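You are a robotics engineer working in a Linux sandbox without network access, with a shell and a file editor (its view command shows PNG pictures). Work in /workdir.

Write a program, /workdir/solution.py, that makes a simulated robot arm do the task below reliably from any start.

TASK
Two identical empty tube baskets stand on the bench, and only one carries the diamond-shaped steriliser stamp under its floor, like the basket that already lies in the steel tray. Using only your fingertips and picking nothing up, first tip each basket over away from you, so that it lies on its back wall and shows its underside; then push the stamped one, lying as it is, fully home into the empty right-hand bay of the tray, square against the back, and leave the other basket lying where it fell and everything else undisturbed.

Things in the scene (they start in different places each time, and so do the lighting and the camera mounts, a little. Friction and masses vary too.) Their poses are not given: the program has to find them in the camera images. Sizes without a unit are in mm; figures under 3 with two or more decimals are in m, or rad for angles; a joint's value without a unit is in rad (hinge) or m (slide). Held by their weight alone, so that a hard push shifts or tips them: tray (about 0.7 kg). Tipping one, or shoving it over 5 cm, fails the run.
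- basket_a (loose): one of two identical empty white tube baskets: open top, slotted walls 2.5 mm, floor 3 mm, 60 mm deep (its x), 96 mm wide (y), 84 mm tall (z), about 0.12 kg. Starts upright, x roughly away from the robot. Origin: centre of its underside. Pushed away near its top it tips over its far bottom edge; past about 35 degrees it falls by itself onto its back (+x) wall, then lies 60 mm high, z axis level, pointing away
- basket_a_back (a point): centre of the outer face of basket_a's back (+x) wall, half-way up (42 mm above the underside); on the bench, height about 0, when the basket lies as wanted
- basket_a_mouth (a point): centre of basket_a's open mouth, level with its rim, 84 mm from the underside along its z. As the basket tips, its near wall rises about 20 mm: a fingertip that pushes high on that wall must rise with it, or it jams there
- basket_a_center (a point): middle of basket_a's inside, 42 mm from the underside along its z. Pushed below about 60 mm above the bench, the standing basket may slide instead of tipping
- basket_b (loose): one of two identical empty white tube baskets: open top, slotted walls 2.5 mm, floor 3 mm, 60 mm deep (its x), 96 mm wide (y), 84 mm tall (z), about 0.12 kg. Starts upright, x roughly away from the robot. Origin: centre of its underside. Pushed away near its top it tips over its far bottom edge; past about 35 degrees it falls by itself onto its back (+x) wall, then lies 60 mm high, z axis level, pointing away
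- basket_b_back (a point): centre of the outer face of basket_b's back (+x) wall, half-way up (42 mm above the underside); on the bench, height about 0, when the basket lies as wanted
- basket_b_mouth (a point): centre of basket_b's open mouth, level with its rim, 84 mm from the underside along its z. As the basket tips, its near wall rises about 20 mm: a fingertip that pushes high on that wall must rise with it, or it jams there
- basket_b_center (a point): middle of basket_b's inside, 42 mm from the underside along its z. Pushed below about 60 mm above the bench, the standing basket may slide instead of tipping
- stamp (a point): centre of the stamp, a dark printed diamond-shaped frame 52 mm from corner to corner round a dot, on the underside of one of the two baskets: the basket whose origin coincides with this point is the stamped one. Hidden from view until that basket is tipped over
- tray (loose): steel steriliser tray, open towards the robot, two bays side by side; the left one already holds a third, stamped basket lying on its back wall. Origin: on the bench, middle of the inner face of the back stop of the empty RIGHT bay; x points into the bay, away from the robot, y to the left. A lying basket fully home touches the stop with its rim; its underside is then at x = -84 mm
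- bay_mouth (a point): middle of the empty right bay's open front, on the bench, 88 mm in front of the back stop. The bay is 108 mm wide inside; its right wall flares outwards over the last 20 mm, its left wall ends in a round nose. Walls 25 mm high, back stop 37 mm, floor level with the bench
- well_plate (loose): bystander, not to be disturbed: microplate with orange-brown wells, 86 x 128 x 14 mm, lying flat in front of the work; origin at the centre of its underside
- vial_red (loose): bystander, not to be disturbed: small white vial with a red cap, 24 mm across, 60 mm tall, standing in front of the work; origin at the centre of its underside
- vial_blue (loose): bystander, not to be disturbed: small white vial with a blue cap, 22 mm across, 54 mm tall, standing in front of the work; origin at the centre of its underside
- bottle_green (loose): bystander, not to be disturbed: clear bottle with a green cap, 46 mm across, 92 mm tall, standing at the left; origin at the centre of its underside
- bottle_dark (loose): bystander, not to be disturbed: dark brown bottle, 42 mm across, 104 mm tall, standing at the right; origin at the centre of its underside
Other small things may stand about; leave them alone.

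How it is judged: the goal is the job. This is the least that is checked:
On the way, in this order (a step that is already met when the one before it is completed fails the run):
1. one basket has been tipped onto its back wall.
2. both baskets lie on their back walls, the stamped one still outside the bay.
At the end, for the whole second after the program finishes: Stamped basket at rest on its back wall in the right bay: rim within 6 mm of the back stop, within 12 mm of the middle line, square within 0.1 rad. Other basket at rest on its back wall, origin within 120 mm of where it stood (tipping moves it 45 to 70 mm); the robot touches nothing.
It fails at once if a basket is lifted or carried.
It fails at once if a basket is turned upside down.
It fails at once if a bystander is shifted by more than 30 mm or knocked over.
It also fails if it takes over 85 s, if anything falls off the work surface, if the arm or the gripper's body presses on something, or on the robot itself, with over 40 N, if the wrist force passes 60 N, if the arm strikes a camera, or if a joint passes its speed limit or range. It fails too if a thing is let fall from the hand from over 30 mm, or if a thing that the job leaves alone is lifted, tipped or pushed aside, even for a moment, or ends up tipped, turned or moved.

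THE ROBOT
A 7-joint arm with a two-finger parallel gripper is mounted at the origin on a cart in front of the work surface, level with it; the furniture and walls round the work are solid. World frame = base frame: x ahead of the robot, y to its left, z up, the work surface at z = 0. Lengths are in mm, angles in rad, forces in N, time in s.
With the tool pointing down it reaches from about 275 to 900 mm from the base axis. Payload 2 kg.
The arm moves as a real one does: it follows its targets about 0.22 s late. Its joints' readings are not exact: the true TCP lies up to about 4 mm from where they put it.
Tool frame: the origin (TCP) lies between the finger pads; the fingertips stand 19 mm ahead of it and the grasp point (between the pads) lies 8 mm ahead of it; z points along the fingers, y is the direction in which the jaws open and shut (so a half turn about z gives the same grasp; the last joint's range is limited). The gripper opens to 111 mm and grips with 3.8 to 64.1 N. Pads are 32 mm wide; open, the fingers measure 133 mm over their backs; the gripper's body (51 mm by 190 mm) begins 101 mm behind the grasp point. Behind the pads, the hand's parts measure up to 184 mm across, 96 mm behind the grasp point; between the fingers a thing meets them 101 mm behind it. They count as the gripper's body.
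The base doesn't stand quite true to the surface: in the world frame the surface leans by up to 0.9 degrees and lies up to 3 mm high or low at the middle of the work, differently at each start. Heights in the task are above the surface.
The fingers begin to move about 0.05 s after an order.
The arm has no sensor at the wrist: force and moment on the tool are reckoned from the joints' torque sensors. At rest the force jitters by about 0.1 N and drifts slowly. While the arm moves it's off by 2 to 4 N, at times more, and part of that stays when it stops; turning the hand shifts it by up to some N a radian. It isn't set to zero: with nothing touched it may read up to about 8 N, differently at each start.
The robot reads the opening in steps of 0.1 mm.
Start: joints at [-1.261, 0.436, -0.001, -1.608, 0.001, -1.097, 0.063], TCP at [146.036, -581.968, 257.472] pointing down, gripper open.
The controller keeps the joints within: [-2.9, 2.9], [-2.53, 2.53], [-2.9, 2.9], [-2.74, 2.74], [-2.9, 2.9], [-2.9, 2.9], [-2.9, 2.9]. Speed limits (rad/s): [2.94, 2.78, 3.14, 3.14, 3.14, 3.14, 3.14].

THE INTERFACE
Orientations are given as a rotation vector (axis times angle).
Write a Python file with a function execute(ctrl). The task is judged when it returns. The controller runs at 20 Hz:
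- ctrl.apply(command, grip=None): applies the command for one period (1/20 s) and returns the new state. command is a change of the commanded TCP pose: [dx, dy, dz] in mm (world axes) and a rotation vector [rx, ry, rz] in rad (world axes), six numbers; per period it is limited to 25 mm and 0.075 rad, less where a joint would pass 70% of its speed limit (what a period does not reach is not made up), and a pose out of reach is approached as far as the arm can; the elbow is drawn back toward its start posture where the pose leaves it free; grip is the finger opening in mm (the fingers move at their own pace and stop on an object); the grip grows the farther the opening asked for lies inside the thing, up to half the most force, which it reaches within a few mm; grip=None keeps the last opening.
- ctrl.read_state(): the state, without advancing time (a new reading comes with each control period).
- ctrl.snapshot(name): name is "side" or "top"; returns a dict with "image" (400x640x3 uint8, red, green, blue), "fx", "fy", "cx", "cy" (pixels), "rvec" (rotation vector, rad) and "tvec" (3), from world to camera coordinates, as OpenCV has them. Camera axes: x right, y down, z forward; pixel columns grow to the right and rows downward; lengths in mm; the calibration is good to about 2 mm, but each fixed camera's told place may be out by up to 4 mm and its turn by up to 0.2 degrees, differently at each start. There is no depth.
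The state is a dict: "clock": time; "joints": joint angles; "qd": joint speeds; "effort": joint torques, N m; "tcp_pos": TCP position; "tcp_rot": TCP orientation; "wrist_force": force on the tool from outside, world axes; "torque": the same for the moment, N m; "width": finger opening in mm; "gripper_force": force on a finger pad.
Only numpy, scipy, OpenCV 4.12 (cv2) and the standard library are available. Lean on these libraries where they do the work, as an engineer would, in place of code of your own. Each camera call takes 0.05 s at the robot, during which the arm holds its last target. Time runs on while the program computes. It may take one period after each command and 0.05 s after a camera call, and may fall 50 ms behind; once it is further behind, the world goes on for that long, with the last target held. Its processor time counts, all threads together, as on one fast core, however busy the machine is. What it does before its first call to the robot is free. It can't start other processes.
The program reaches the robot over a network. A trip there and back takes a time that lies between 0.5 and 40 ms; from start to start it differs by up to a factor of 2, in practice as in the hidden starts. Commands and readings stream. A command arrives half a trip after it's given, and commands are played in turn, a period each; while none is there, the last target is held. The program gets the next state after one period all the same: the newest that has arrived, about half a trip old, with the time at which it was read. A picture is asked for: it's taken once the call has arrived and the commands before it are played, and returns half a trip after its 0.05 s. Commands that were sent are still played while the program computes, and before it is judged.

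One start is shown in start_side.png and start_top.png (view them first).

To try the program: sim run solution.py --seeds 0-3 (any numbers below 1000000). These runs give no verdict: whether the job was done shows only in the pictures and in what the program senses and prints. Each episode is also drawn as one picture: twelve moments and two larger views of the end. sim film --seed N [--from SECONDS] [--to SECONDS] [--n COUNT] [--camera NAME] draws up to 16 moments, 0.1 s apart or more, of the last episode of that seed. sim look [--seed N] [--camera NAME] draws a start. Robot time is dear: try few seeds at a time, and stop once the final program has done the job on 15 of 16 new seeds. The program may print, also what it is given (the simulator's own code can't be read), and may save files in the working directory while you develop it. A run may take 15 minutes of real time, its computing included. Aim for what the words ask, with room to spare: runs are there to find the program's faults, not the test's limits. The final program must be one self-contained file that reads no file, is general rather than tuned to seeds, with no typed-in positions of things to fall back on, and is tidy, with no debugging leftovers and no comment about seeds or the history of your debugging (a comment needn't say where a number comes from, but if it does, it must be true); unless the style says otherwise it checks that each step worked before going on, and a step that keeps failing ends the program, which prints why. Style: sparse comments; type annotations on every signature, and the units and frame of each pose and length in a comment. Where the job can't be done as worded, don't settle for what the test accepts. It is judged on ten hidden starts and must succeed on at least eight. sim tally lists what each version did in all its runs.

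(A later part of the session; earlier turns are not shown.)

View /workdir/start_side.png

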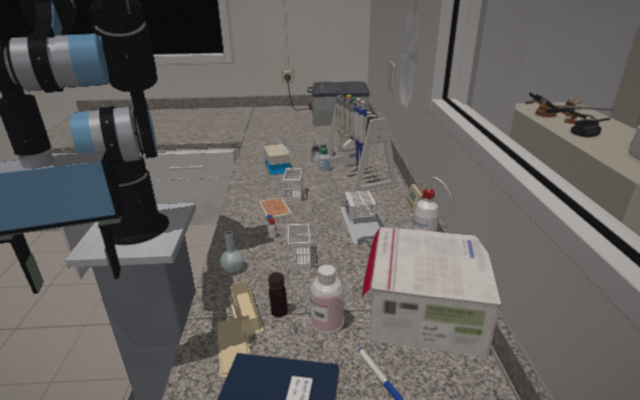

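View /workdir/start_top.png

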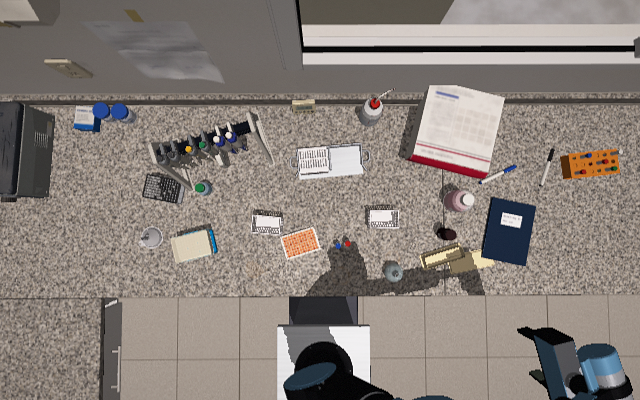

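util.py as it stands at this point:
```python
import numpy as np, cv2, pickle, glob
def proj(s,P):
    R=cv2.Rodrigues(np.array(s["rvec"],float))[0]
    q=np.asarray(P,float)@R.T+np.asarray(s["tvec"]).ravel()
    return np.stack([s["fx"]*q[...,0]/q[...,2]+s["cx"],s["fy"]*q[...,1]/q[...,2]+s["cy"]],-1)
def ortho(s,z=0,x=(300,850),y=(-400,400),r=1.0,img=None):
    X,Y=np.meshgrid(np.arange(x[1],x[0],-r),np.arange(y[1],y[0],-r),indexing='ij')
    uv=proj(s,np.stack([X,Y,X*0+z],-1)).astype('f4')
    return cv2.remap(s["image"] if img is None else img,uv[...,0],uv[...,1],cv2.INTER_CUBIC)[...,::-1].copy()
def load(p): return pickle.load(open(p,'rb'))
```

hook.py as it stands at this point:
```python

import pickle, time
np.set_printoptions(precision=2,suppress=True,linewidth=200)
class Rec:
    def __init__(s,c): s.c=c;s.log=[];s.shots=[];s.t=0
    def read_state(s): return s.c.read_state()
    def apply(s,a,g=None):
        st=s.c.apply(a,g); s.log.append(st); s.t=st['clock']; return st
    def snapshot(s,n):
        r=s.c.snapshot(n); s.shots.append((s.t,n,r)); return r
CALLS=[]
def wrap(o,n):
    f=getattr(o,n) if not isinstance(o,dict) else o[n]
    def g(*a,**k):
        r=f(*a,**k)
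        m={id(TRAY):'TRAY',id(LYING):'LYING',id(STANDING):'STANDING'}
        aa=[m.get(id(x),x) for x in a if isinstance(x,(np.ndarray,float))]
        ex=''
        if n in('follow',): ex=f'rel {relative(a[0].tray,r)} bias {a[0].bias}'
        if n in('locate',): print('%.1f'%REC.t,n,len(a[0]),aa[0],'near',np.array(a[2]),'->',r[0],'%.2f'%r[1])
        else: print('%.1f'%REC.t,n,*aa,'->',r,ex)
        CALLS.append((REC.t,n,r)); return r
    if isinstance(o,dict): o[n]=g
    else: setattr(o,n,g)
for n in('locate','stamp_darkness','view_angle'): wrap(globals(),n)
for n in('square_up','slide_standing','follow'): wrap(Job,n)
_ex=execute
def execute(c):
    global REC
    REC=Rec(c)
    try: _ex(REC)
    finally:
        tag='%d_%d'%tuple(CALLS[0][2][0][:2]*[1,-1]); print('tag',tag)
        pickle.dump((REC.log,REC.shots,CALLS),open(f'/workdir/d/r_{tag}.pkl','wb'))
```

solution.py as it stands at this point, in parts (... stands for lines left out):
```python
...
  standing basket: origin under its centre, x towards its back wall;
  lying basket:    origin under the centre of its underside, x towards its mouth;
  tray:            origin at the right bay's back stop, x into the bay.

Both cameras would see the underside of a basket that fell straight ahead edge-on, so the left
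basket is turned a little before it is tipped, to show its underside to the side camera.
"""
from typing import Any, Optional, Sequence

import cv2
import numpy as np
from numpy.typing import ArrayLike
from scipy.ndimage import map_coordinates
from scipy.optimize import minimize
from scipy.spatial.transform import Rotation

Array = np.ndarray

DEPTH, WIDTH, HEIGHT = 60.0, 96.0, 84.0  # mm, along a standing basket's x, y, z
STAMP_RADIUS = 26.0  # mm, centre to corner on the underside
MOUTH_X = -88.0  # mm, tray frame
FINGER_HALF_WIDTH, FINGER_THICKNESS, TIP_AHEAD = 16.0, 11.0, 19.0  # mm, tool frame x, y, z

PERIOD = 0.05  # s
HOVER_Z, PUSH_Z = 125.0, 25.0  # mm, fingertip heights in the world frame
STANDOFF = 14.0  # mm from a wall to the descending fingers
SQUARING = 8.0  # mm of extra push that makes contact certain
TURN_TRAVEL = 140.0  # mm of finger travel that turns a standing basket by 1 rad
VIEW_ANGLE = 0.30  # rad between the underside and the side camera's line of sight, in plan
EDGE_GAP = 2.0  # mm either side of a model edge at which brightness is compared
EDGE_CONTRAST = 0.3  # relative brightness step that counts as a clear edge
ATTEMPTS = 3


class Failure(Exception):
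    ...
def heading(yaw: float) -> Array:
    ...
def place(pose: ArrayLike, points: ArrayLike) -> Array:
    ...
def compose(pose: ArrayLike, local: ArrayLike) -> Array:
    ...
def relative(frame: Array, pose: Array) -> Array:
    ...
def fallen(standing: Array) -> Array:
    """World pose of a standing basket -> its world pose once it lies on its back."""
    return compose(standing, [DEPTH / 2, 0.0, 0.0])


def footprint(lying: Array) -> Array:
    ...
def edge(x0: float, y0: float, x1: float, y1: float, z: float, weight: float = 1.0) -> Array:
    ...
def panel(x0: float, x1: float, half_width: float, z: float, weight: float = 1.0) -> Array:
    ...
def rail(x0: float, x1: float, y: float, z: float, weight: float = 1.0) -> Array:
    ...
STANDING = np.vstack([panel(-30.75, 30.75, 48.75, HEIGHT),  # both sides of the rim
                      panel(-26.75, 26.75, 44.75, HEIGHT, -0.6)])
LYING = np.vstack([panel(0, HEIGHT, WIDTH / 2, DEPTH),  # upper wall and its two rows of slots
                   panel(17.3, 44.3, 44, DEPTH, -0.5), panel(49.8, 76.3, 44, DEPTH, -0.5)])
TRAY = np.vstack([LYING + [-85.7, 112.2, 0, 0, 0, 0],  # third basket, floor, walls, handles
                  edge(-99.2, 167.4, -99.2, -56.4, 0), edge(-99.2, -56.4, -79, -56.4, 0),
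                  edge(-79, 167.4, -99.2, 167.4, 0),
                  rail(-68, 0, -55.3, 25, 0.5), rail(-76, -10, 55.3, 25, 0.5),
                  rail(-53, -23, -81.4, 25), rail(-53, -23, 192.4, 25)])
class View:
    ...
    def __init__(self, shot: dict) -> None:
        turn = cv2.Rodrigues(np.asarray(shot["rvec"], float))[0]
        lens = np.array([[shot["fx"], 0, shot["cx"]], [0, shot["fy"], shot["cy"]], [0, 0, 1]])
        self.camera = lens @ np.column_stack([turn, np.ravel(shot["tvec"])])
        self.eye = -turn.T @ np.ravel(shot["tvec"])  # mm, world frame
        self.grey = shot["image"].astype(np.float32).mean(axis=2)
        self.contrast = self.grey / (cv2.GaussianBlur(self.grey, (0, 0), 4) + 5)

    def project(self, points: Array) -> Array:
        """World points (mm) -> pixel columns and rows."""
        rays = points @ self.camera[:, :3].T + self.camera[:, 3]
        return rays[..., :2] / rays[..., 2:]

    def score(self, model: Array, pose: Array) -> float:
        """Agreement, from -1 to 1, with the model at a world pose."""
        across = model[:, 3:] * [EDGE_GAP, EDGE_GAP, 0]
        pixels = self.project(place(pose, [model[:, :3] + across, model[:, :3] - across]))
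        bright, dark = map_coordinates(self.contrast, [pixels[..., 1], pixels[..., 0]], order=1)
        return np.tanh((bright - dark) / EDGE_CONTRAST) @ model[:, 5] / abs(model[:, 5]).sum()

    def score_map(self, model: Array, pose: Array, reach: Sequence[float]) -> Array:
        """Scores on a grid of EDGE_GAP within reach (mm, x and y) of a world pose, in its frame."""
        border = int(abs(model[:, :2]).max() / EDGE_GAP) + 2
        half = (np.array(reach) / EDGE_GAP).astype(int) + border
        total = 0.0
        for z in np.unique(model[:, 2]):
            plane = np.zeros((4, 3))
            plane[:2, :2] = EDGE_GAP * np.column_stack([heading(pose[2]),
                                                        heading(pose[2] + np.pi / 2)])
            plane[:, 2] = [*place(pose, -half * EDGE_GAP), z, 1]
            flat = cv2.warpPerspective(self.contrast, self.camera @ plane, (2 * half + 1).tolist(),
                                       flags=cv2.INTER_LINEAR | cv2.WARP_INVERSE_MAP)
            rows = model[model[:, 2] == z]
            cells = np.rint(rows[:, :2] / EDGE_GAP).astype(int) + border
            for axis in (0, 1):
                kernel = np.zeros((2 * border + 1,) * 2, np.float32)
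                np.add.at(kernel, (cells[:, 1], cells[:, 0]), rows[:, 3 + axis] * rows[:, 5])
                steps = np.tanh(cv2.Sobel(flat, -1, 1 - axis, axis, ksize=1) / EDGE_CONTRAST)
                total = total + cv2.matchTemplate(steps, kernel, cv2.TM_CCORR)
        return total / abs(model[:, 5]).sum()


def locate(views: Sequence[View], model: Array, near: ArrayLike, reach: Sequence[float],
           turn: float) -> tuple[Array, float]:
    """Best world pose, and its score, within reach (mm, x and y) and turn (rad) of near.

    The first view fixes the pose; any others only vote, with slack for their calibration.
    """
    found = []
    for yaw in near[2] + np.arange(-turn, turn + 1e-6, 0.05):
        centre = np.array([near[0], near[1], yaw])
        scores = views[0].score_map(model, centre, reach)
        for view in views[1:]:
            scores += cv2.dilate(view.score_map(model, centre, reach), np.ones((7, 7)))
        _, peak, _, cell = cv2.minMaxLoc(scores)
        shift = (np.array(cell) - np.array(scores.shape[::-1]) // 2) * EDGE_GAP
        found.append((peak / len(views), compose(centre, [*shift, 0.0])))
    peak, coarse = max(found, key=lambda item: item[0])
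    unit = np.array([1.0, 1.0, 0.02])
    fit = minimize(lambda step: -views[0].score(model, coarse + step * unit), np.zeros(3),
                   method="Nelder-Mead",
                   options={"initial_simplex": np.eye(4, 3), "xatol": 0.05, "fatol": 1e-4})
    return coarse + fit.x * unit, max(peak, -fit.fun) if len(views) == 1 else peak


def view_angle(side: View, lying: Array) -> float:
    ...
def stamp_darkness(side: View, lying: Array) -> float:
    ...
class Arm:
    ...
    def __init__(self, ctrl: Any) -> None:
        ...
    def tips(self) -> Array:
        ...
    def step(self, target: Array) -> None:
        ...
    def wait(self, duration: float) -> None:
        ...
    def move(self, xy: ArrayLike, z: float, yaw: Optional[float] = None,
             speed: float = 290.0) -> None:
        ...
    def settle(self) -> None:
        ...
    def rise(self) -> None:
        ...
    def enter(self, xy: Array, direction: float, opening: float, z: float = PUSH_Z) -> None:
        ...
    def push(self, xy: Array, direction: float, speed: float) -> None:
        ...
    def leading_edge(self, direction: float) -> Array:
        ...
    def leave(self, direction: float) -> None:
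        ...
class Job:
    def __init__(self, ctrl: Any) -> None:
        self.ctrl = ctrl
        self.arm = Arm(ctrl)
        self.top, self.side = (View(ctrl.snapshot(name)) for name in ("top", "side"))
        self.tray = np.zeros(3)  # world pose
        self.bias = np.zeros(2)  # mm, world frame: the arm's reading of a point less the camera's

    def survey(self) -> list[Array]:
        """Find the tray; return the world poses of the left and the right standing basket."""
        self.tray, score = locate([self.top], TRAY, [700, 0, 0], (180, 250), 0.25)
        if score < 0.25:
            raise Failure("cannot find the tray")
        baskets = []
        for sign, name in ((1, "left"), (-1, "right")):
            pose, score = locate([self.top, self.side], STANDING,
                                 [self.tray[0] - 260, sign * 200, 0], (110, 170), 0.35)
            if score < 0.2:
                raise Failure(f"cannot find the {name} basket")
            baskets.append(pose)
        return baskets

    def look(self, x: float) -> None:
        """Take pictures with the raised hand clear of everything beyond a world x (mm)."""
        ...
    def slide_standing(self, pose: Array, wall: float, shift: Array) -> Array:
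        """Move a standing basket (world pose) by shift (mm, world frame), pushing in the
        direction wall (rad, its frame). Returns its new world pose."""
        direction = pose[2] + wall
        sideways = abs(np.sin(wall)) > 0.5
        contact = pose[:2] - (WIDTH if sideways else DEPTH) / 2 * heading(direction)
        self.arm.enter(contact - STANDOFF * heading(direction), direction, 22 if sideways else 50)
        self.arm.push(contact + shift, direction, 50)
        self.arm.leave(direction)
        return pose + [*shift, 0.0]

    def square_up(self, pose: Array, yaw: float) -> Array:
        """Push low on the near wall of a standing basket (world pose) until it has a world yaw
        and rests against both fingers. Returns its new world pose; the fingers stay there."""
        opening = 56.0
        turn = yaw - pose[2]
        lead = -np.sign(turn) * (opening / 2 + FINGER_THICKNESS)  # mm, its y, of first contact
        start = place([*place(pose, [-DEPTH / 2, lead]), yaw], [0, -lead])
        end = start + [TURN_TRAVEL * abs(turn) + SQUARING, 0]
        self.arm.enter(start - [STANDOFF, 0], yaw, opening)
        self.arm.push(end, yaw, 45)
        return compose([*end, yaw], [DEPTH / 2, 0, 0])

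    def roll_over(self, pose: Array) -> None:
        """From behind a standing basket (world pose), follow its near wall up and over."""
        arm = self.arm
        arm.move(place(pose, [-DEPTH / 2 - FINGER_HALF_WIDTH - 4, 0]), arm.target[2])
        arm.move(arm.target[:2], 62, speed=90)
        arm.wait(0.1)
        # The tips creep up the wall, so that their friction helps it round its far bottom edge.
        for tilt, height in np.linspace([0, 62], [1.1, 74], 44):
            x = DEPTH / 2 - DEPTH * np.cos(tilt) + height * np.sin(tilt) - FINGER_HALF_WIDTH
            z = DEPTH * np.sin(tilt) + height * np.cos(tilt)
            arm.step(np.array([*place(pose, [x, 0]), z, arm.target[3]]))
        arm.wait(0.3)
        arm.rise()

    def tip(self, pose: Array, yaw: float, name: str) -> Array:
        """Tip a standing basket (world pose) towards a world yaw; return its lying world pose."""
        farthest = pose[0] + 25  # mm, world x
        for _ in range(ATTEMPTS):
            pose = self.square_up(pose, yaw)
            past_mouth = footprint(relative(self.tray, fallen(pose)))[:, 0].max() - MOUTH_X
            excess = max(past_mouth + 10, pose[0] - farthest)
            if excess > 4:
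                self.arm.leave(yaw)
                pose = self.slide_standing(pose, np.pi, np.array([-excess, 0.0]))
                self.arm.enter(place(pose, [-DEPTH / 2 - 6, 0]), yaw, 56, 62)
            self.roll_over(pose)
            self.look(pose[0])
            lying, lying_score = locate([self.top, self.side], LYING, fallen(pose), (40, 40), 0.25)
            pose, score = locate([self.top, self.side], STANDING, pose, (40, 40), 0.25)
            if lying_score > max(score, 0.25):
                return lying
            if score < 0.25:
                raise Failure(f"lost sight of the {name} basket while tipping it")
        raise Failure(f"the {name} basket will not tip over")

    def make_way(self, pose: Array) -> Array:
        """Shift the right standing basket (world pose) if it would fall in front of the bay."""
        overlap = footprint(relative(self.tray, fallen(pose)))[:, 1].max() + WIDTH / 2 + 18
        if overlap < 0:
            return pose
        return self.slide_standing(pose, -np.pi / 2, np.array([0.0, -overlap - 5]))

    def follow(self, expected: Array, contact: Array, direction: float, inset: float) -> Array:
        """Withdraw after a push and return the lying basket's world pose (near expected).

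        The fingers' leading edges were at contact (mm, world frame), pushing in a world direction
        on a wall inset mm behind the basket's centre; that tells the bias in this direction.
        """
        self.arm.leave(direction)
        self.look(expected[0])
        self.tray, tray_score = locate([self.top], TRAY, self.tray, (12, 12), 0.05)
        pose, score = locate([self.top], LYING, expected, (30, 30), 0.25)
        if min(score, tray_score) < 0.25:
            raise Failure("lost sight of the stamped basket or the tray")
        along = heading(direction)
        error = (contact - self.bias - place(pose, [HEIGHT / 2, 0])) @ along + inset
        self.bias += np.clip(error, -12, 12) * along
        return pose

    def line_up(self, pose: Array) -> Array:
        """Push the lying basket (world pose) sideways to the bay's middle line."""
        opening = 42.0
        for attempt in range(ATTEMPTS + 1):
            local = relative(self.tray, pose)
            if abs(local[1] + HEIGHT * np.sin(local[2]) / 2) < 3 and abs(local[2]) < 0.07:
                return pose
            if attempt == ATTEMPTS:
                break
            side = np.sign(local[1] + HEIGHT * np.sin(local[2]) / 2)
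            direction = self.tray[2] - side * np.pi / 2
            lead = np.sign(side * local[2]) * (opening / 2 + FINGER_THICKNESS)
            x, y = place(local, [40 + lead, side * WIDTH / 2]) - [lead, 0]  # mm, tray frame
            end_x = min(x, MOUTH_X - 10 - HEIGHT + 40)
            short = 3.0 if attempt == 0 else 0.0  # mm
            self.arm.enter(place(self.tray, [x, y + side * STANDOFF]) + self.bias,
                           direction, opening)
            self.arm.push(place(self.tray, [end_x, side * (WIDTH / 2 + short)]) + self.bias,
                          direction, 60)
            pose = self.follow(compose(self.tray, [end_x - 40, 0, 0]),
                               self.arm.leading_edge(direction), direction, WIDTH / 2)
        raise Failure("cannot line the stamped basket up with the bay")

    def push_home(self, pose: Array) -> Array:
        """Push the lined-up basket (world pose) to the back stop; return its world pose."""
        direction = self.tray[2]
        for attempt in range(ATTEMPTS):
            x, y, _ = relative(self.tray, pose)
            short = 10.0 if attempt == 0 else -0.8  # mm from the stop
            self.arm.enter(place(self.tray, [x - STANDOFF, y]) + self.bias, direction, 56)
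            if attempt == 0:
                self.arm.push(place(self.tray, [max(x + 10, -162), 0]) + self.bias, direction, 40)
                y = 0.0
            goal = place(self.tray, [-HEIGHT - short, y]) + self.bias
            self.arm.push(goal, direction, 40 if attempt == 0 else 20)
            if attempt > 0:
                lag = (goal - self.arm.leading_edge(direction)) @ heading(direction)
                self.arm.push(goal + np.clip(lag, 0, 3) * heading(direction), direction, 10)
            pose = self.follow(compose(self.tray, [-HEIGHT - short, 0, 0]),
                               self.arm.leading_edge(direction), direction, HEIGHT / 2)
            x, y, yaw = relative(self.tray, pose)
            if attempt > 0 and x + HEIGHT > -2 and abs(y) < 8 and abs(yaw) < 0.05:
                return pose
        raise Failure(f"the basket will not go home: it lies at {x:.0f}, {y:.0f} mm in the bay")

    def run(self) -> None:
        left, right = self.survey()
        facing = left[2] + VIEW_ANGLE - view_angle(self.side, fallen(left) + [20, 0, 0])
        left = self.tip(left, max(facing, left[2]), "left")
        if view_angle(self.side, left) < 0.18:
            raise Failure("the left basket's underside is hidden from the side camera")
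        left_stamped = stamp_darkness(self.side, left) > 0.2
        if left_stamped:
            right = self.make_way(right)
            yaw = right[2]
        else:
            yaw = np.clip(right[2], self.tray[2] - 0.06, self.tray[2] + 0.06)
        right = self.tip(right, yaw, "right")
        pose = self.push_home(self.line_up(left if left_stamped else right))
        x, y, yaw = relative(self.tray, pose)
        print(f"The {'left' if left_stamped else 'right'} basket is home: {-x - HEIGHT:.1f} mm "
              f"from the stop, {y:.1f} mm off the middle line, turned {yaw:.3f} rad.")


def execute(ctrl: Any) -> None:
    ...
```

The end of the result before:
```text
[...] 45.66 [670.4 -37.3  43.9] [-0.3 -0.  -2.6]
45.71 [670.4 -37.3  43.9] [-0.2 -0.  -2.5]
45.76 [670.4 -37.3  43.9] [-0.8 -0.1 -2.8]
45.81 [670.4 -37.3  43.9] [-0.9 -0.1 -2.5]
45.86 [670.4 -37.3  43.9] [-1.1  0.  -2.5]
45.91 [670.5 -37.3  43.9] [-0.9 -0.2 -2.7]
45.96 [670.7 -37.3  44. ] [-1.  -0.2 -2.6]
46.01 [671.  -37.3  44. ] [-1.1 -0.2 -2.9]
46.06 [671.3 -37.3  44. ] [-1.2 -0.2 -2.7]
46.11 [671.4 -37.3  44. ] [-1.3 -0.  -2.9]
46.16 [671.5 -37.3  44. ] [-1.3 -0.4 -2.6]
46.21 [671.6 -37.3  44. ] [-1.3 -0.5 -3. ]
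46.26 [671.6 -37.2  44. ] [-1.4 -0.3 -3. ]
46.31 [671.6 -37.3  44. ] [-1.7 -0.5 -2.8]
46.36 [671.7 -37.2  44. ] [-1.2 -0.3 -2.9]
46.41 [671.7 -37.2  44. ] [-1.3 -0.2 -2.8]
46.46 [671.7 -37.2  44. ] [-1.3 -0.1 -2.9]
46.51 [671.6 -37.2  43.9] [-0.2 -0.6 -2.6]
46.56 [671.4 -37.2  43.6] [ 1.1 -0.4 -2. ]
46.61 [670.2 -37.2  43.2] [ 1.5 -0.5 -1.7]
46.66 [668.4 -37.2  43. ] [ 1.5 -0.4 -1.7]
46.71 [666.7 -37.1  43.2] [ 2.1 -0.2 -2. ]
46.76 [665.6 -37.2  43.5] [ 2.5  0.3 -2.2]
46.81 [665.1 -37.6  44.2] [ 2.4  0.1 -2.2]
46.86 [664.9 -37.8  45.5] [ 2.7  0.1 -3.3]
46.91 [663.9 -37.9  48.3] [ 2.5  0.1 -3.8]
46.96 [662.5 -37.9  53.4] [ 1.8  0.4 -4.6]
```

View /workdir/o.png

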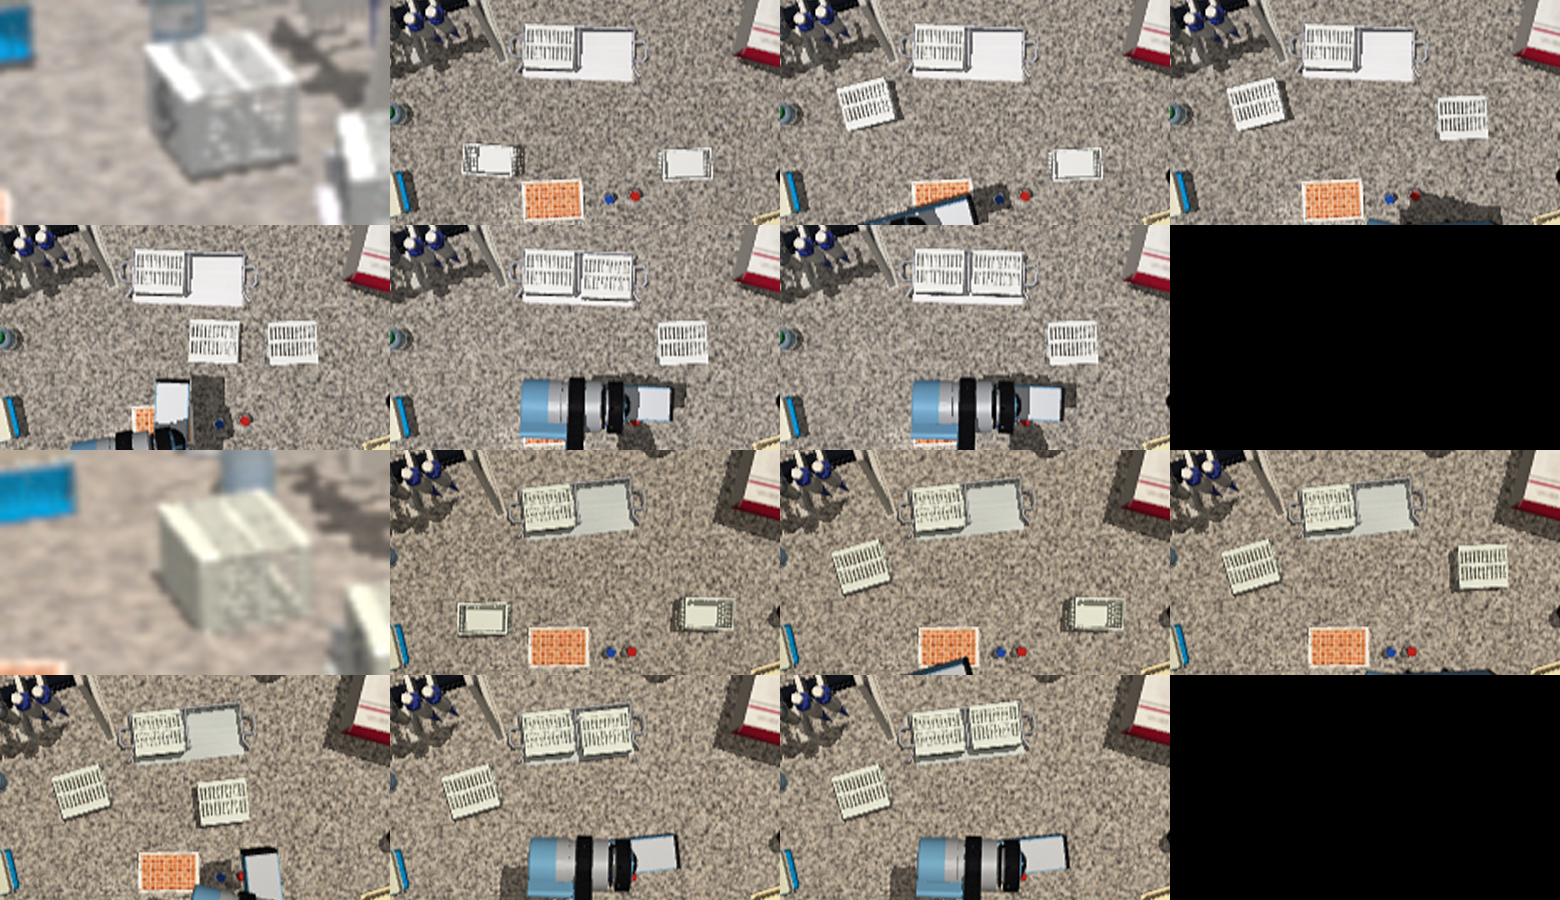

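```bash
cd /workdir; cat > t2.py <<'E'
from solution import *; import pickle
from util import ortho
D=pickle.load(open('set.pkl','rb'))
np.set_printoptions(precision=2,suppress=True,linewidth=200)
def blob(s,z,f):
    o=ortho(s,z,(350,700),(-450,450),1).astype(int); m=f(o[...,2],o[...,1],o[...,0]).astype('u1')
    m=cv2.morphologyEx(m,cv2.MORPH_CLOSE,np.ones((7,7)))
    n,l,st,c=cv2.connectedComponentsWithStats(m); k=1+st[1:,4].argmax()
    i,j=np.nonzero(l==k); return np.c_[700-i,450-j].astype('f4')
def band(m,a,b):
    m=m.copy(); m[:,:450-b]=0; m[:,450-a:]=0; return m
R=[];out=[]
for e in D:
    s=e['top']
    p=blob(s,14,lambda r,g,b:band((r-b>.45*r)&(g>.3*r)&(r>80),-20,200)); (c,(w,h),a)=cv2.minAreaRect(p)
    box=cv2.boxPoints((c,(86,128) if w<h else (128,86),a))
    red=blob(s,60,lambda r,g,b:band((r>2.2*g)&(r>50),-150,-20)).mean(0); blue=blob(s,54,lambda r,g,b:band((b>2*r)&(b>50),-150,20)).mean(0)
    gr=blob(s,92,lambda r,g,b:band((g>1.7*r)&(g>1.2*b),300,450)).mean(0)
    T,S=View(s),View(e['side'])
    tr,sc=locate([T],TRAY,[700,0,0],(180,250),.25)
    bs=[locate([T,S],STANDING,[tr[0]-260,g*200,0],(110,170),.35) for g in(1,-1)]
    third=compose(tr,[-85.7,112.2,0])
    R.append([*c,box[:,0].max(),box[:,1].max(),*red,*blue,*gr,sc,bs[0][1],bs[1][1],*bs[0][0],*bs[1][0],*tr])
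    out.append((view_angle(S,third),stamp_darkness(S,third)))
    e.update(plate=box,red=red,blue=blue,green=gr,tray=tr,left=bs[0][0],right=bs[1][0])
R=np.array(R);print(R.min(0));print(R.max(0));print(np.array(sorted(out)).T)
old=pickle.load(open('res.pkl','rb'));print(np.abs(R[:,13:19]-[np.r_[o[1],o[2]] for o in old]).max(0),np.abs(R[:,19:]-[o[0] for o in old]).max(0))
pickle.dump(D,open('set2.pkl','wb'))
E
python3 t2.py
```

```text
[ 428.98   51.47  475.29  119.57  427.74  -88.36  427.68  -53.03  573.73  384.41    0.43    0.31    0.3   486.81  182.26   -0.21  485.88 -236.34   -0.21  756.47  -94.89   -0.11]
[ 442.67   82.02  503.19  156.65  444.04  -65.6   438.75  -33.67  643.27  423.06    0.69    0.55    0.63  527.87  236.51    0.21  527.7  -180.45    0.21  787.69  -24.19    0.11]
[[ 0.03  0.04  0.04  0.04  0.04  0.04  0.05  0.05  0.05  0.06  0.06  0.06  0.07  0.07  0.07  0.08  0.08  0.09  0.09  0.09  0.1   0.11  0.11  0.11  0.12  0.12  0.13  0.14  0.15  0.16  0.16  0.16
   0.17  0.17  0.18  0.18  0.19  0.2   0.2   0.2   0.21  0.21  0.21  0.22  0.23  0.24]
 [ 1.12  1.5   6.55  2.56 -2.77  0.46 -0.54  1.    0.3   0.81  1.09  1.76  0.85  0.01  0.67  0.49  0.38  0.57  0.16 -0.79 -0.14  0.45 -0.28 -0.31  0.37  0.25  0.17  0.16  0.22  0.24  0.3   0.43
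   0.15  0.18  0.29  0.25  0.28  0.27  0.27  0.22  0.16  0.16  0.33  0.28  0.25  0.29]]
[0.04 0.05 0.   0.04 0.04 0.  ] [2.36 0.98 0.01]
```

```bash
cd /workdir; cat > t3.py <<'E'
from solution import *; import pickle
from util import ortho
D=pickle.load(open('set2.pkl','rb'))
np.set_printoptions(precision=0,suppress=True,linewidth=200)
t=[];R=[];H=[]
for e in D:
    o=ortho(e['top'],0,(400,640),(-480,-280),1); t.append(o)
    m=cv2.morphologyEx((o[...,1]<28).astype('u1'),cv2.MORPH_OPEN,np.ones((7,7)))
    n,l,st,c=cv2.connectedComponentsWithStats(m); k=1+st[1:,4].argmax()
    i,j=np.nonzero(l==k); R.append([640-i.mean(),(-280-j).max(),st[k,4],n])
    hs=lambda p,z:cv2.cvtColor(ortho(e['top'],z,(p[0]-4,p[0]+4),(p[1]-4,p[1]+4),1).mean((0,1)).astype('u1')[None,None],cv2.COLOR_BGR2HSV)[0,0]
    H.append([*hs(e['green'],92),*hs(e['plate'].mean(0),14)])
R=np.array(R);print(R.min(0),R.max(0));print(np.min(H,0),np.max(H,0))
print(np.array([[*e['green'],*e['left'][:2]] for e in D]).T)
cv2.imwrite('o.png',np.vstack([np.hstack(t[i:i+9]) for i in range(0,45,9)]))
E
python3 t3.py
```

View /workdir/o.png

```text
Traceback (most recent call last):
  File "/workdir/t3.py", line 9, in <module>
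    n,l,st,c=cv2.connectedComponentsWithStats(m); k=1+st[1:,4].argmax()
                                                      ~~~~~~~~~~~~~~~^^
ValueError: attempt to get argmax of an empty sequence
```

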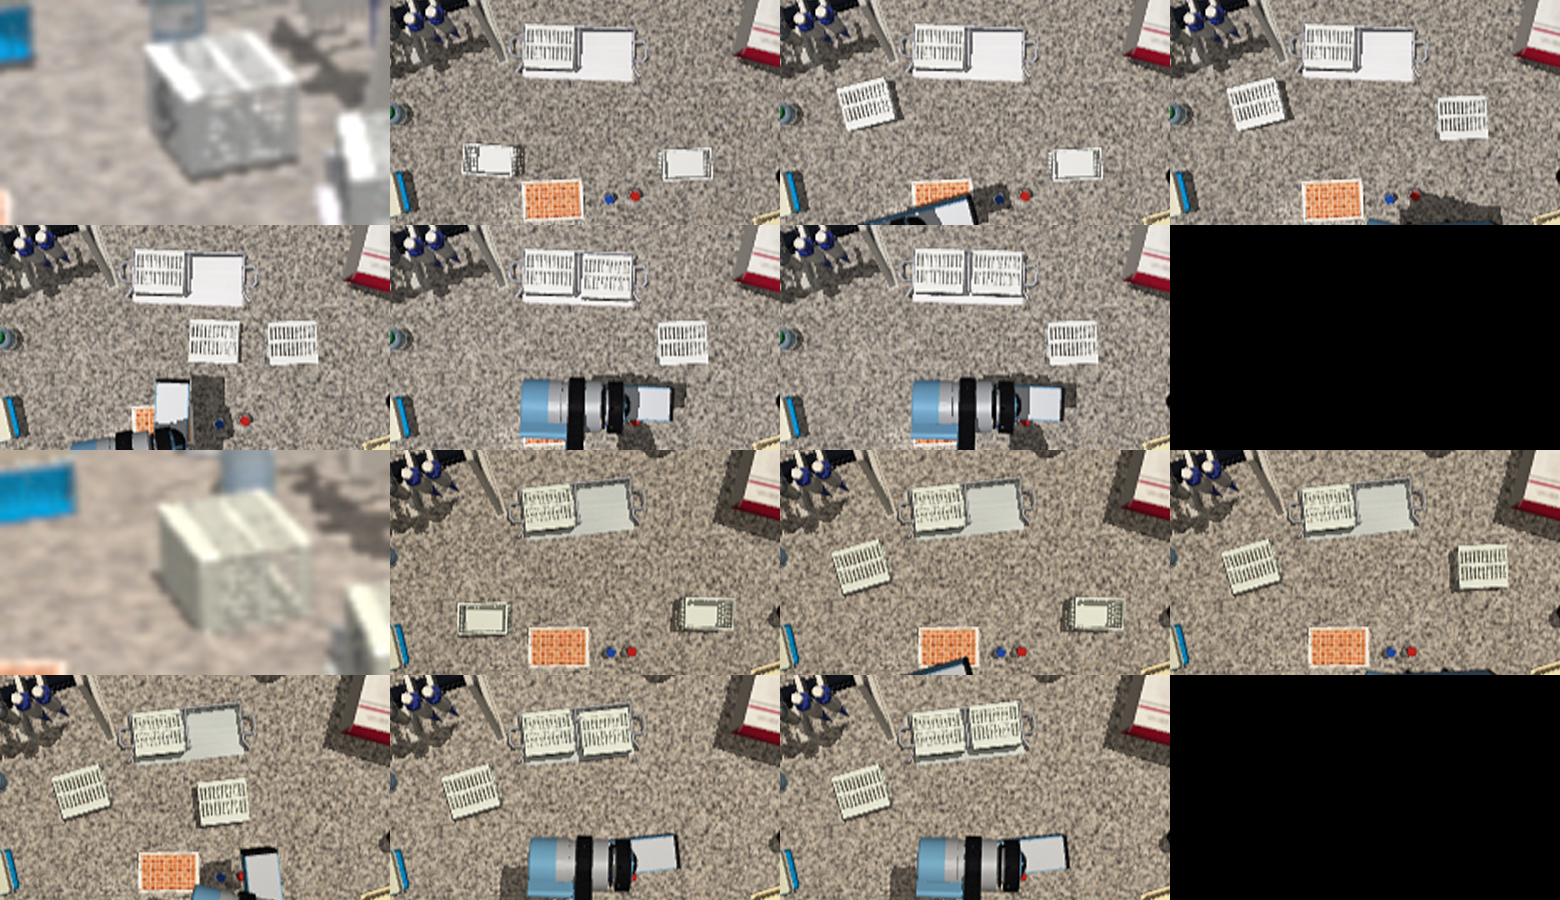

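```bash
cd /workdir; sed -i 's/o\[...,1\]<28/o[...,1]<.33*np.median(o[...,1])/' t3.py; python3 t3.py
```

View /workdir/o.png

```text
[ 458. -415.  472.    2.] [ 510. -366. 2446.    5.]
[ 65 116  86  10  91 134] [ 73 197 143  16 136 231]
[[617. 603. 607. 636. 632. 601. 628. 586. 614. 601. 611. 588. 576. 617. 616. 580. 620. 636. 626. 581. 592. 574. 574. 603. 590. 625. 618. 618. 631. 576. 601. 643. 610. 640. 577. 628. 587. 601. 597.
  627. 602. 634. 592. 604. 590. 637.]
 [411. 391. 401. 407. 393. 404. 415. 391. 388. 393. 392. 415. 417. 391. 408. 396. 409. 395. 418. 405. 409. 389. 399. 387. 409. 417. 412. 416. 400. 407. 389. 387. 404. 402. 409. 384. 389. 421. 416.
  394. 423. 413. 416. 421. 386. 421.]
 [497. 511. 487. 512. 487. 507. 528. 526. 516. 523. 504. 505. 527. 516. 499. 512. 498. 519. 503. 507. 514. 488. 509. 509. 510. 519. 511. 512. 521. 496. 515. 501. 493. 523. 491. 520. 518. 492. 508.
  512. 500. 513. 522. 498. 511. 526.]
 [208. 199. 200. 222. 200. 204. 214. 228. 207. 187. 223. 192. 189. 191. 216. 191. 230. 187. 233. 237. 217. 188. 214. 197. 183. 182. 212. 225. 209. 226. 233. 233. 187. 211. 213. 225. 206. 235. 208.
  194. 225. 218. 209. 211. 184. 186.]]
```

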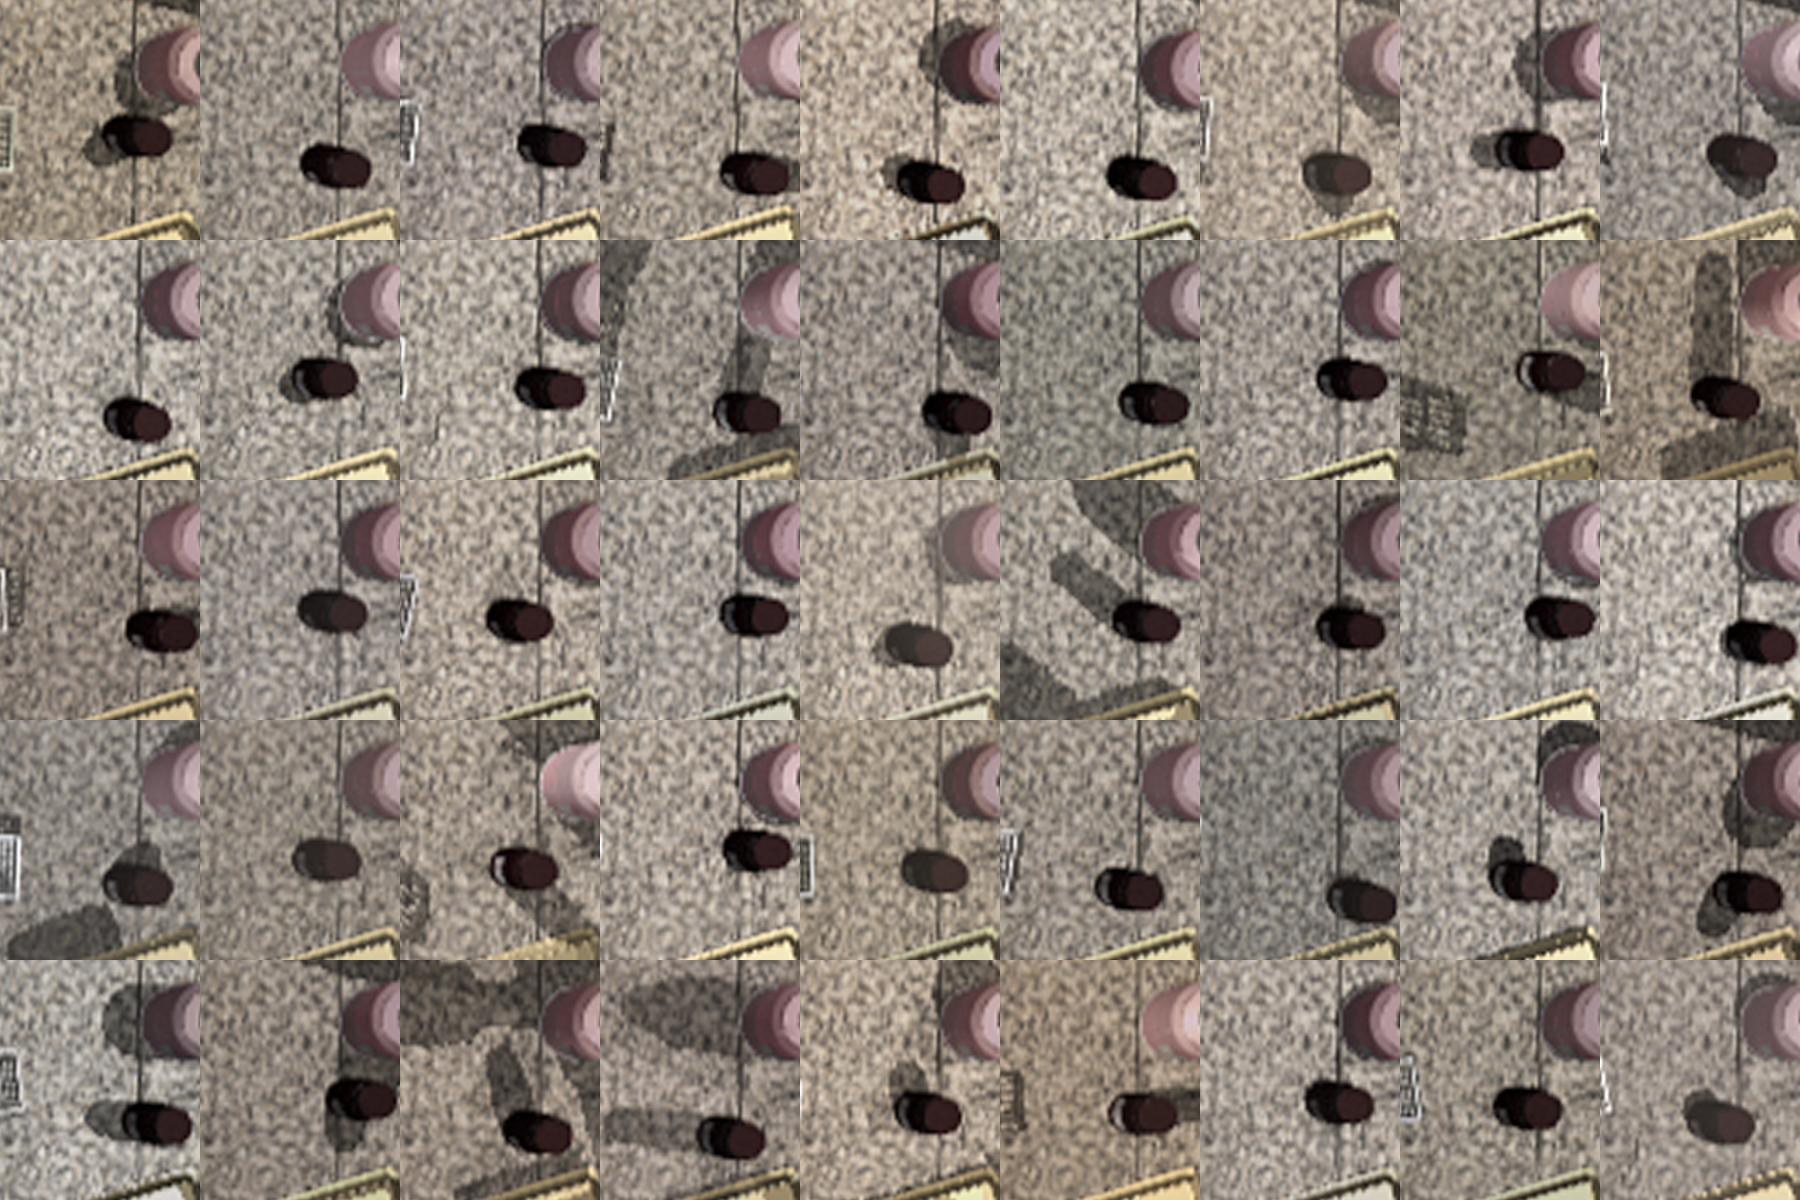

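```bash
cd /workdir; python3 - <<'E'
s=open('solution.py').read()
def rep(a,b):
    global s
    assert s.count(a)==1,a
    s=s.replace(a,b)
def between(a,b,new):
    global s
    i=s.index(a); j=s.index(b,i); s=s[:i]+new+s[j:]
rep("from typing import Any, Optional","from typing import Any, Callable, Optional")
rep('''MOUTH_X = -88.0  # mm, tray frame
''','''MOUTH_X = -88.0  # mm, tray frame
BOTTLE_RADIUS, BOTTLE_HEIGHT, PLATE_HEIGHT = 23.0, 92.0, 14.0  # mm
GREEN, ORANGE = ((50, 80, 40), (90, 255, 255)), ((0, 90, 50), (24, 255, 255))  # HSV ranges
''')
rep("125.0, 25.0","125.0, 28.0")
rep('''STANDOFF = 14.0  # mm from a wall to the descending fingers
''','''TIP_Z = 62.0  # mm, world frame: fingertip height at which tipping starts
STANDOFF = 14.0  # mm from a wall to the descending fingers
CLEARANCE = 12.0  # mm kept from things that are not to be touched
FALL_SLIDE = 8.0  # mm that a basket slides on as it falls
WIDE, MEDIUM, NARROW = 56.0, 42.0, 22.0  # mm, openings for walls 96, 84 and 60 mm long
SIDE_CONTACT = 40.0  # mm, x in a lying basket's frame: middle of the fingers on its side wall
''')
rep("VIEW_ANGLE = 0.30","VIEW_ANGLE = 0.31")
rep("[DEPTH / 2, 0.0, 0.0])","[DEPTH / 2 + FALL_SLIDE, 0.0, 0.0])")
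rep('''        self.grey = shot["image"].astype''','''        self.image = shot["image"]
        self.grey = self.image.astype''')
rep('''    def score(self, model''','''    def rectify(self, image: Array, pose: ArrayLike, z: float, half: Array) -> Array:
        """The plane at a world height z (mm), as cells of EDGE_GAP: half of them (x, y) either
        side of a world pose, columns along its x and rows along its y."""
        plane = np.zeros((4, 3))
        plane[:2, :2] = EDGE_GAP * np.column_stack([heading(pose[2]), heading(pose[2] + np.pi / 2)])
        plane[:, 2] = [*place(pose, -half * EDGE_GAP), z, 1]
        return cv2.warpPerspective(image, self.camera @ plane, (2 * half + 1).tolist(),
                                   flags=cv2.INTER_LINEAR | cv2.WARP_INVERSE_MAP)

    def patch(self, colours: tuple, z: float, near: Array, reach: float) -> Array:
        """World xy (mm) of the largest patch in an HSV range, taken to be at height z (mm),
        within reach (mm) of a world xy. Empty if there is none."""
        half = np.full(2, int(reach / EDGE_GAP))
        flat = cv2.cvtColor(self.rectify(self.image, [*near, 0.0], z, half), cv2.COLOR_RGB2HSV)
        mask = cv2.morphologyEx(cv2.inRange(flat, *colours), cv2.MORPH_OPEN, np.ones((2, 2)))
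        count, labels, stats, _ = cv2.connectedComponentsWithStats(
            cv2.morphologyEx(mask, cv2.MORPH_CLOSE, np.ones((5, 5))))
        if count < 2:
            return np.empty((0, 2))
        cells = np.argwhere(labels == 1 + stats[1:, cv2.CC_STAT_AREA].argmax())[:, ::-1]
        return near + (cells - half) * EDGE_GAP

    def score(self, model''')
between("            plane = np.zeros((4, 3))\n            plane[:2, :2] = EDGE_GAP * np.column_stack([heading(pose[2]),\n","            rows = model","            flat = self.rectify(self.contrast, pose, z, half)\n")
rep("max(peak, -fit.fun) if len(views) == 1 else peak","peak")
rep("        self.bias = np.zeros(2)","        self.plate = self.cap = np.empty((0, 2))  # mm, world xy: wells, green bottle's cap\n        self.bias = np.zeros(2)")
rep('''"""Find the tray; return the world poses of the left and the right standing basket."""''','''"""Search the bench; return the world poses of the left and the right standing basket."""''')
rep('''            baskets.append(pose)
''','''            baskets.append(pose)
        left = baskets[0][:2]
        self.plate = self.top.patch(ORANGE, PLATE_HEIGHT, left - [60, 120], 130)
        self.cap = self.top.patch(GREEN, BOTTLE_HEIGHT, left + [70, 170], 110)
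''')
rep("direction, 22 if sideways else 50)","direction,\n                       NARROW if sideways else WIDE)")
rep("        opening = 56.0\n","")
rep("(opening / 2 + FINGER_THICKNESS)  # mm, its y","(WIDE / 2 + FINGER_THICKNESS)  # mm, its y")
rep("[STANDOFF, 0], yaw, opening)","[STANDOFF, 0], yaw, WIDE)")
rep("arm.target[:2], 62, speed","arm.target[:2], TIP_Z, speed")
rep("np.linspace([0, 62], [1.1, 74], 44)","np.linspace([0, TIP_Z], [1.1, TIP_Z + 12], 44)")
between("    def tip(self","    def follow",'''    def bottle_overlap(self, lying: Array) -> float:
        """How far (mm) to the right a lying basket (world pose) would have to be for the
        fingers to fit between it and the green bottle."""
        if len(self.cap) == 0:
            return 0.0
        contact = place(lying, [SIDE_CONTACT + MEDIUM / 2 + FINGER_THICKNESS, WIDTH / 2])
        needed = contact[1] + STANDOFF + 2 * FINGER_HALF_WIDTH + CLEARANCE
        return needed - (self.cap[:, 1].mean() - BOTTLE_RADIUS)

    def lane_overlap(self, lying: Array) -> float:
        """How far (mm) to the right a lying basket (world pose) would have to be for the other
        one to pass it into the bay."""
        return footprint(relative(self.tray, lying))[:, 1].max() + WIDTH / 2 + 2 * CLEARANCE

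    def pull_back(self, pose: Array, farthest: float) -> float:
        """How far (mm) to draw a standing basket (world pose) towards the robot, to stand within
        a world x of farthest (mm) and fall short of the tray, as far as the plate allows."""
        past_mouth = footprint(relative(self.tray, fallen(pose)))[:, 0].max() - MOUTH_X
        corner = place(pose, [-DEPTH / 2, -np.sign(pose[1]) * WIDTH / 2])
        behind = self.plate[abs(self.plate[:, 1] - pose[1]) < WIDTH / 2 + 2 * CLEARANCE]
        room = corner[0] - behind[:, 0].max(initial=-np.inf) - 1.5 * CLEARANCE
        return min(max(past_mouth + CLEARANCE, pose[0] - farthest), room)

    def tip(self, pose: Array, yaw: float, name: str,
            overlap: Optional[Callable[[Array], float]] = None) -> Array:
        """Tip a standing basket (world pose) towards a world yaw; return its lying world pose.

        It is first nudged to the right by what overlap (mm) says of the place it would fall.
        """
        farthest = pose[0] + SQUARING + 2
        for _ in range(ATTEMPTS):
            pose = squared = self.square_up(pose, yaw)
            aside = overlap(fallen(pose)) if overlap else 0.0
            if aside > 3 or self.pull_back(pose, farthest) > 4:
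                self.arm.leave(yaw)
            if aside > 3:
                pose = self.slide_standing(pose, -np.pi / 2, (aside + 3) * heading(yaw - np.pi / 2))
            back = self.pull_back(pose, farthest)
            if back > 4:
                pose = self.slide_standing(pose, np.pi, np.array([-back, 0.0]))
            if pose is not squared:
                self.arm.enter(place(pose, [-DEPTH / 2 - 8, 0]), yaw, WIDE, TIP_Z)
            self.roll_over(pose)
            self.look(pose[0])
            lying, lying_score = locate([self.top, self.side], LYING, fallen(pose), (40, 40), 0.25)
            pose, score = locate([self.top, self.side], STANDING, pose, (40, 40), 0.25)
            if lying_score > max(score, 0.25):
                return lying
            if score < 0.25:
                raise Failure(f"lost sight of the {name} basket while tipping it")
        raise Failure(f"the {name} basket will not tip over")

''')
between("    def line_up","    def push_home",'''    def line_up(self, pose: Array, other: Array) -> Array:
        """Push the lying basket sideways to the bay's middle line, short of the other one
        (both world poses); return its new world pose."""
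        for attempt in range(ATTEMPTS + 1):
            local = relative(self.tray, pose)
            offset = place(local, [HEIGHT / 2, 0])[1]  # mm, tray frame
            side = np.sign(offset)
            lead = np.sign(side * local[2]) * (MEDIUM / 2 + FINGER_THICKNESS)
            x, y = place(local, [SIDE_CONTACT + lead, side * WIDTH / 2]) - [lead, 0]  # tray frame
            gaps = side * (footprint(relative(self.tray, other))[:, 1] - y)
            blocked = gaps.max() > 0 and gaps.min() < STANDOFF + 2 * FINGER_HALF_WIDTH + CLEARANCE
            # The run-up to the bay takes out what is left.
            if abs(offset) < (9 if blocked else 4) and abs(local[2]) < 0.07:
                return pose
            if blocked or attempt == ATTEMPTS:
                break
            # End no nearer the robot and its bystanders, but with the rim short of the tray.
            level = (pose[0] + 8 - self.tray[0]) / np.cos(self.tray[2])
            end_x = min(level, MOUTH_X - CLEARANCE - HEIGHT)  # mm, tray frame: the underside
            short = 3.0 if attempt == 0 else 0.0  # mm, as the bias is not known yet
            direction = self.tray[2] - side * np.pi / 2
            self.arm.enter(place(self.tray, [x, y + side * STANDOFF]) + self.bias,
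                           direction, MEDIUM)
            self.arm.push(place(self.tray, [end_x + SIDE_CONTACT, side * (WIDTH / 2 + short)])
                          + self.bias, direction, 60)
            pose = self.follow(compose(self.tray, [end_x, 0, 0]),
                               self.arm.leading_edge(direction), direction, WIDTH / 2)
        raise Failure("cannot line the stamped basket up with the bay")

''')
rep("else -0.8  # mm","else 0.0  # mm")
rep("+ self.bias, direction, 56)","+ self.bias, direction, WIDE)")
between("        facing = left[2]","        x, y, yaw = relative(self.tray, pose)\n        print",'''        facing = left[2] + VIEW_ANGLE - view_angle(self.side, fallen(left))
        left = self.tip(left, max(facing, left[2]), "left", self.bottle_overlap)
        left_stamped = self.is_stamped(left)
        if left_stamped:
            right = self.tip(right, min(right[2], 0.05), "right", self.lane_overlap)
            pose = self.line_up(left, right)
        else:
            yaw = np.clip(right[2], self.tray[2] - 0.06, self.tray[2] + 0.06)
            pose = self.line_up(self.tip(right, yaw, "right"), left)
        pose = self.push_home(pose)
''')
rep("    def run(self)",'''    def is_stamped(self, lying: Array) -> bool:
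        """Whether the basket lying at a world pose shows the stamp to the side camera."""
        if view_angle(self.side, lying) < 0.18:
            raise Failure("the underside is hidden from the side camera")
        return stamp_darkness(self.side, lying) > 0.13

    def run(self)''')
open('solution.py','w').write(s)
E
cat > t4.py <<'E'
from solution import *; import pickle
D=pickle.load(open('set2.pkl','rb'))
np.set_printoptions(precision=2,suppress=True,linewidth=200)
R=[]
for e in D:
    j=Job.__new__(Job); j.top,j.side=View(e['top']),View(e['side']); l,r=j.survey()
    inside=[cv2.pointPolygonTest(e['plate'].astype('f4'),tuple(map(float,p)),True) for p in j.plate]
    R.append([len(j.plate),min(inside),j.plate[:,0].max()-e['plate'][:,0].max(),len(j.cap),*(j.cap.mean(0)-e['green']),locate([j.top],TRAY,[700,0,0],(180,250),.25)[1],abs(j.tray-e['tray']).max()])
print(np.min(R,0),np.max(R,0),sep='\n')
E
python3 t4.py; sed -i "s/('square_up','slide_standing','follow')/('square_up','slide_standing','follow','pull_back','lane_overlap','bottle_overlap')/" hook.py
```

```text
[1651.      4.07  -12.32  149.      1.74    1.42    0.38    0.  ]
[1914.      8.17   -6.17  203.      2.61    3.82    0.67    0.  ]
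```

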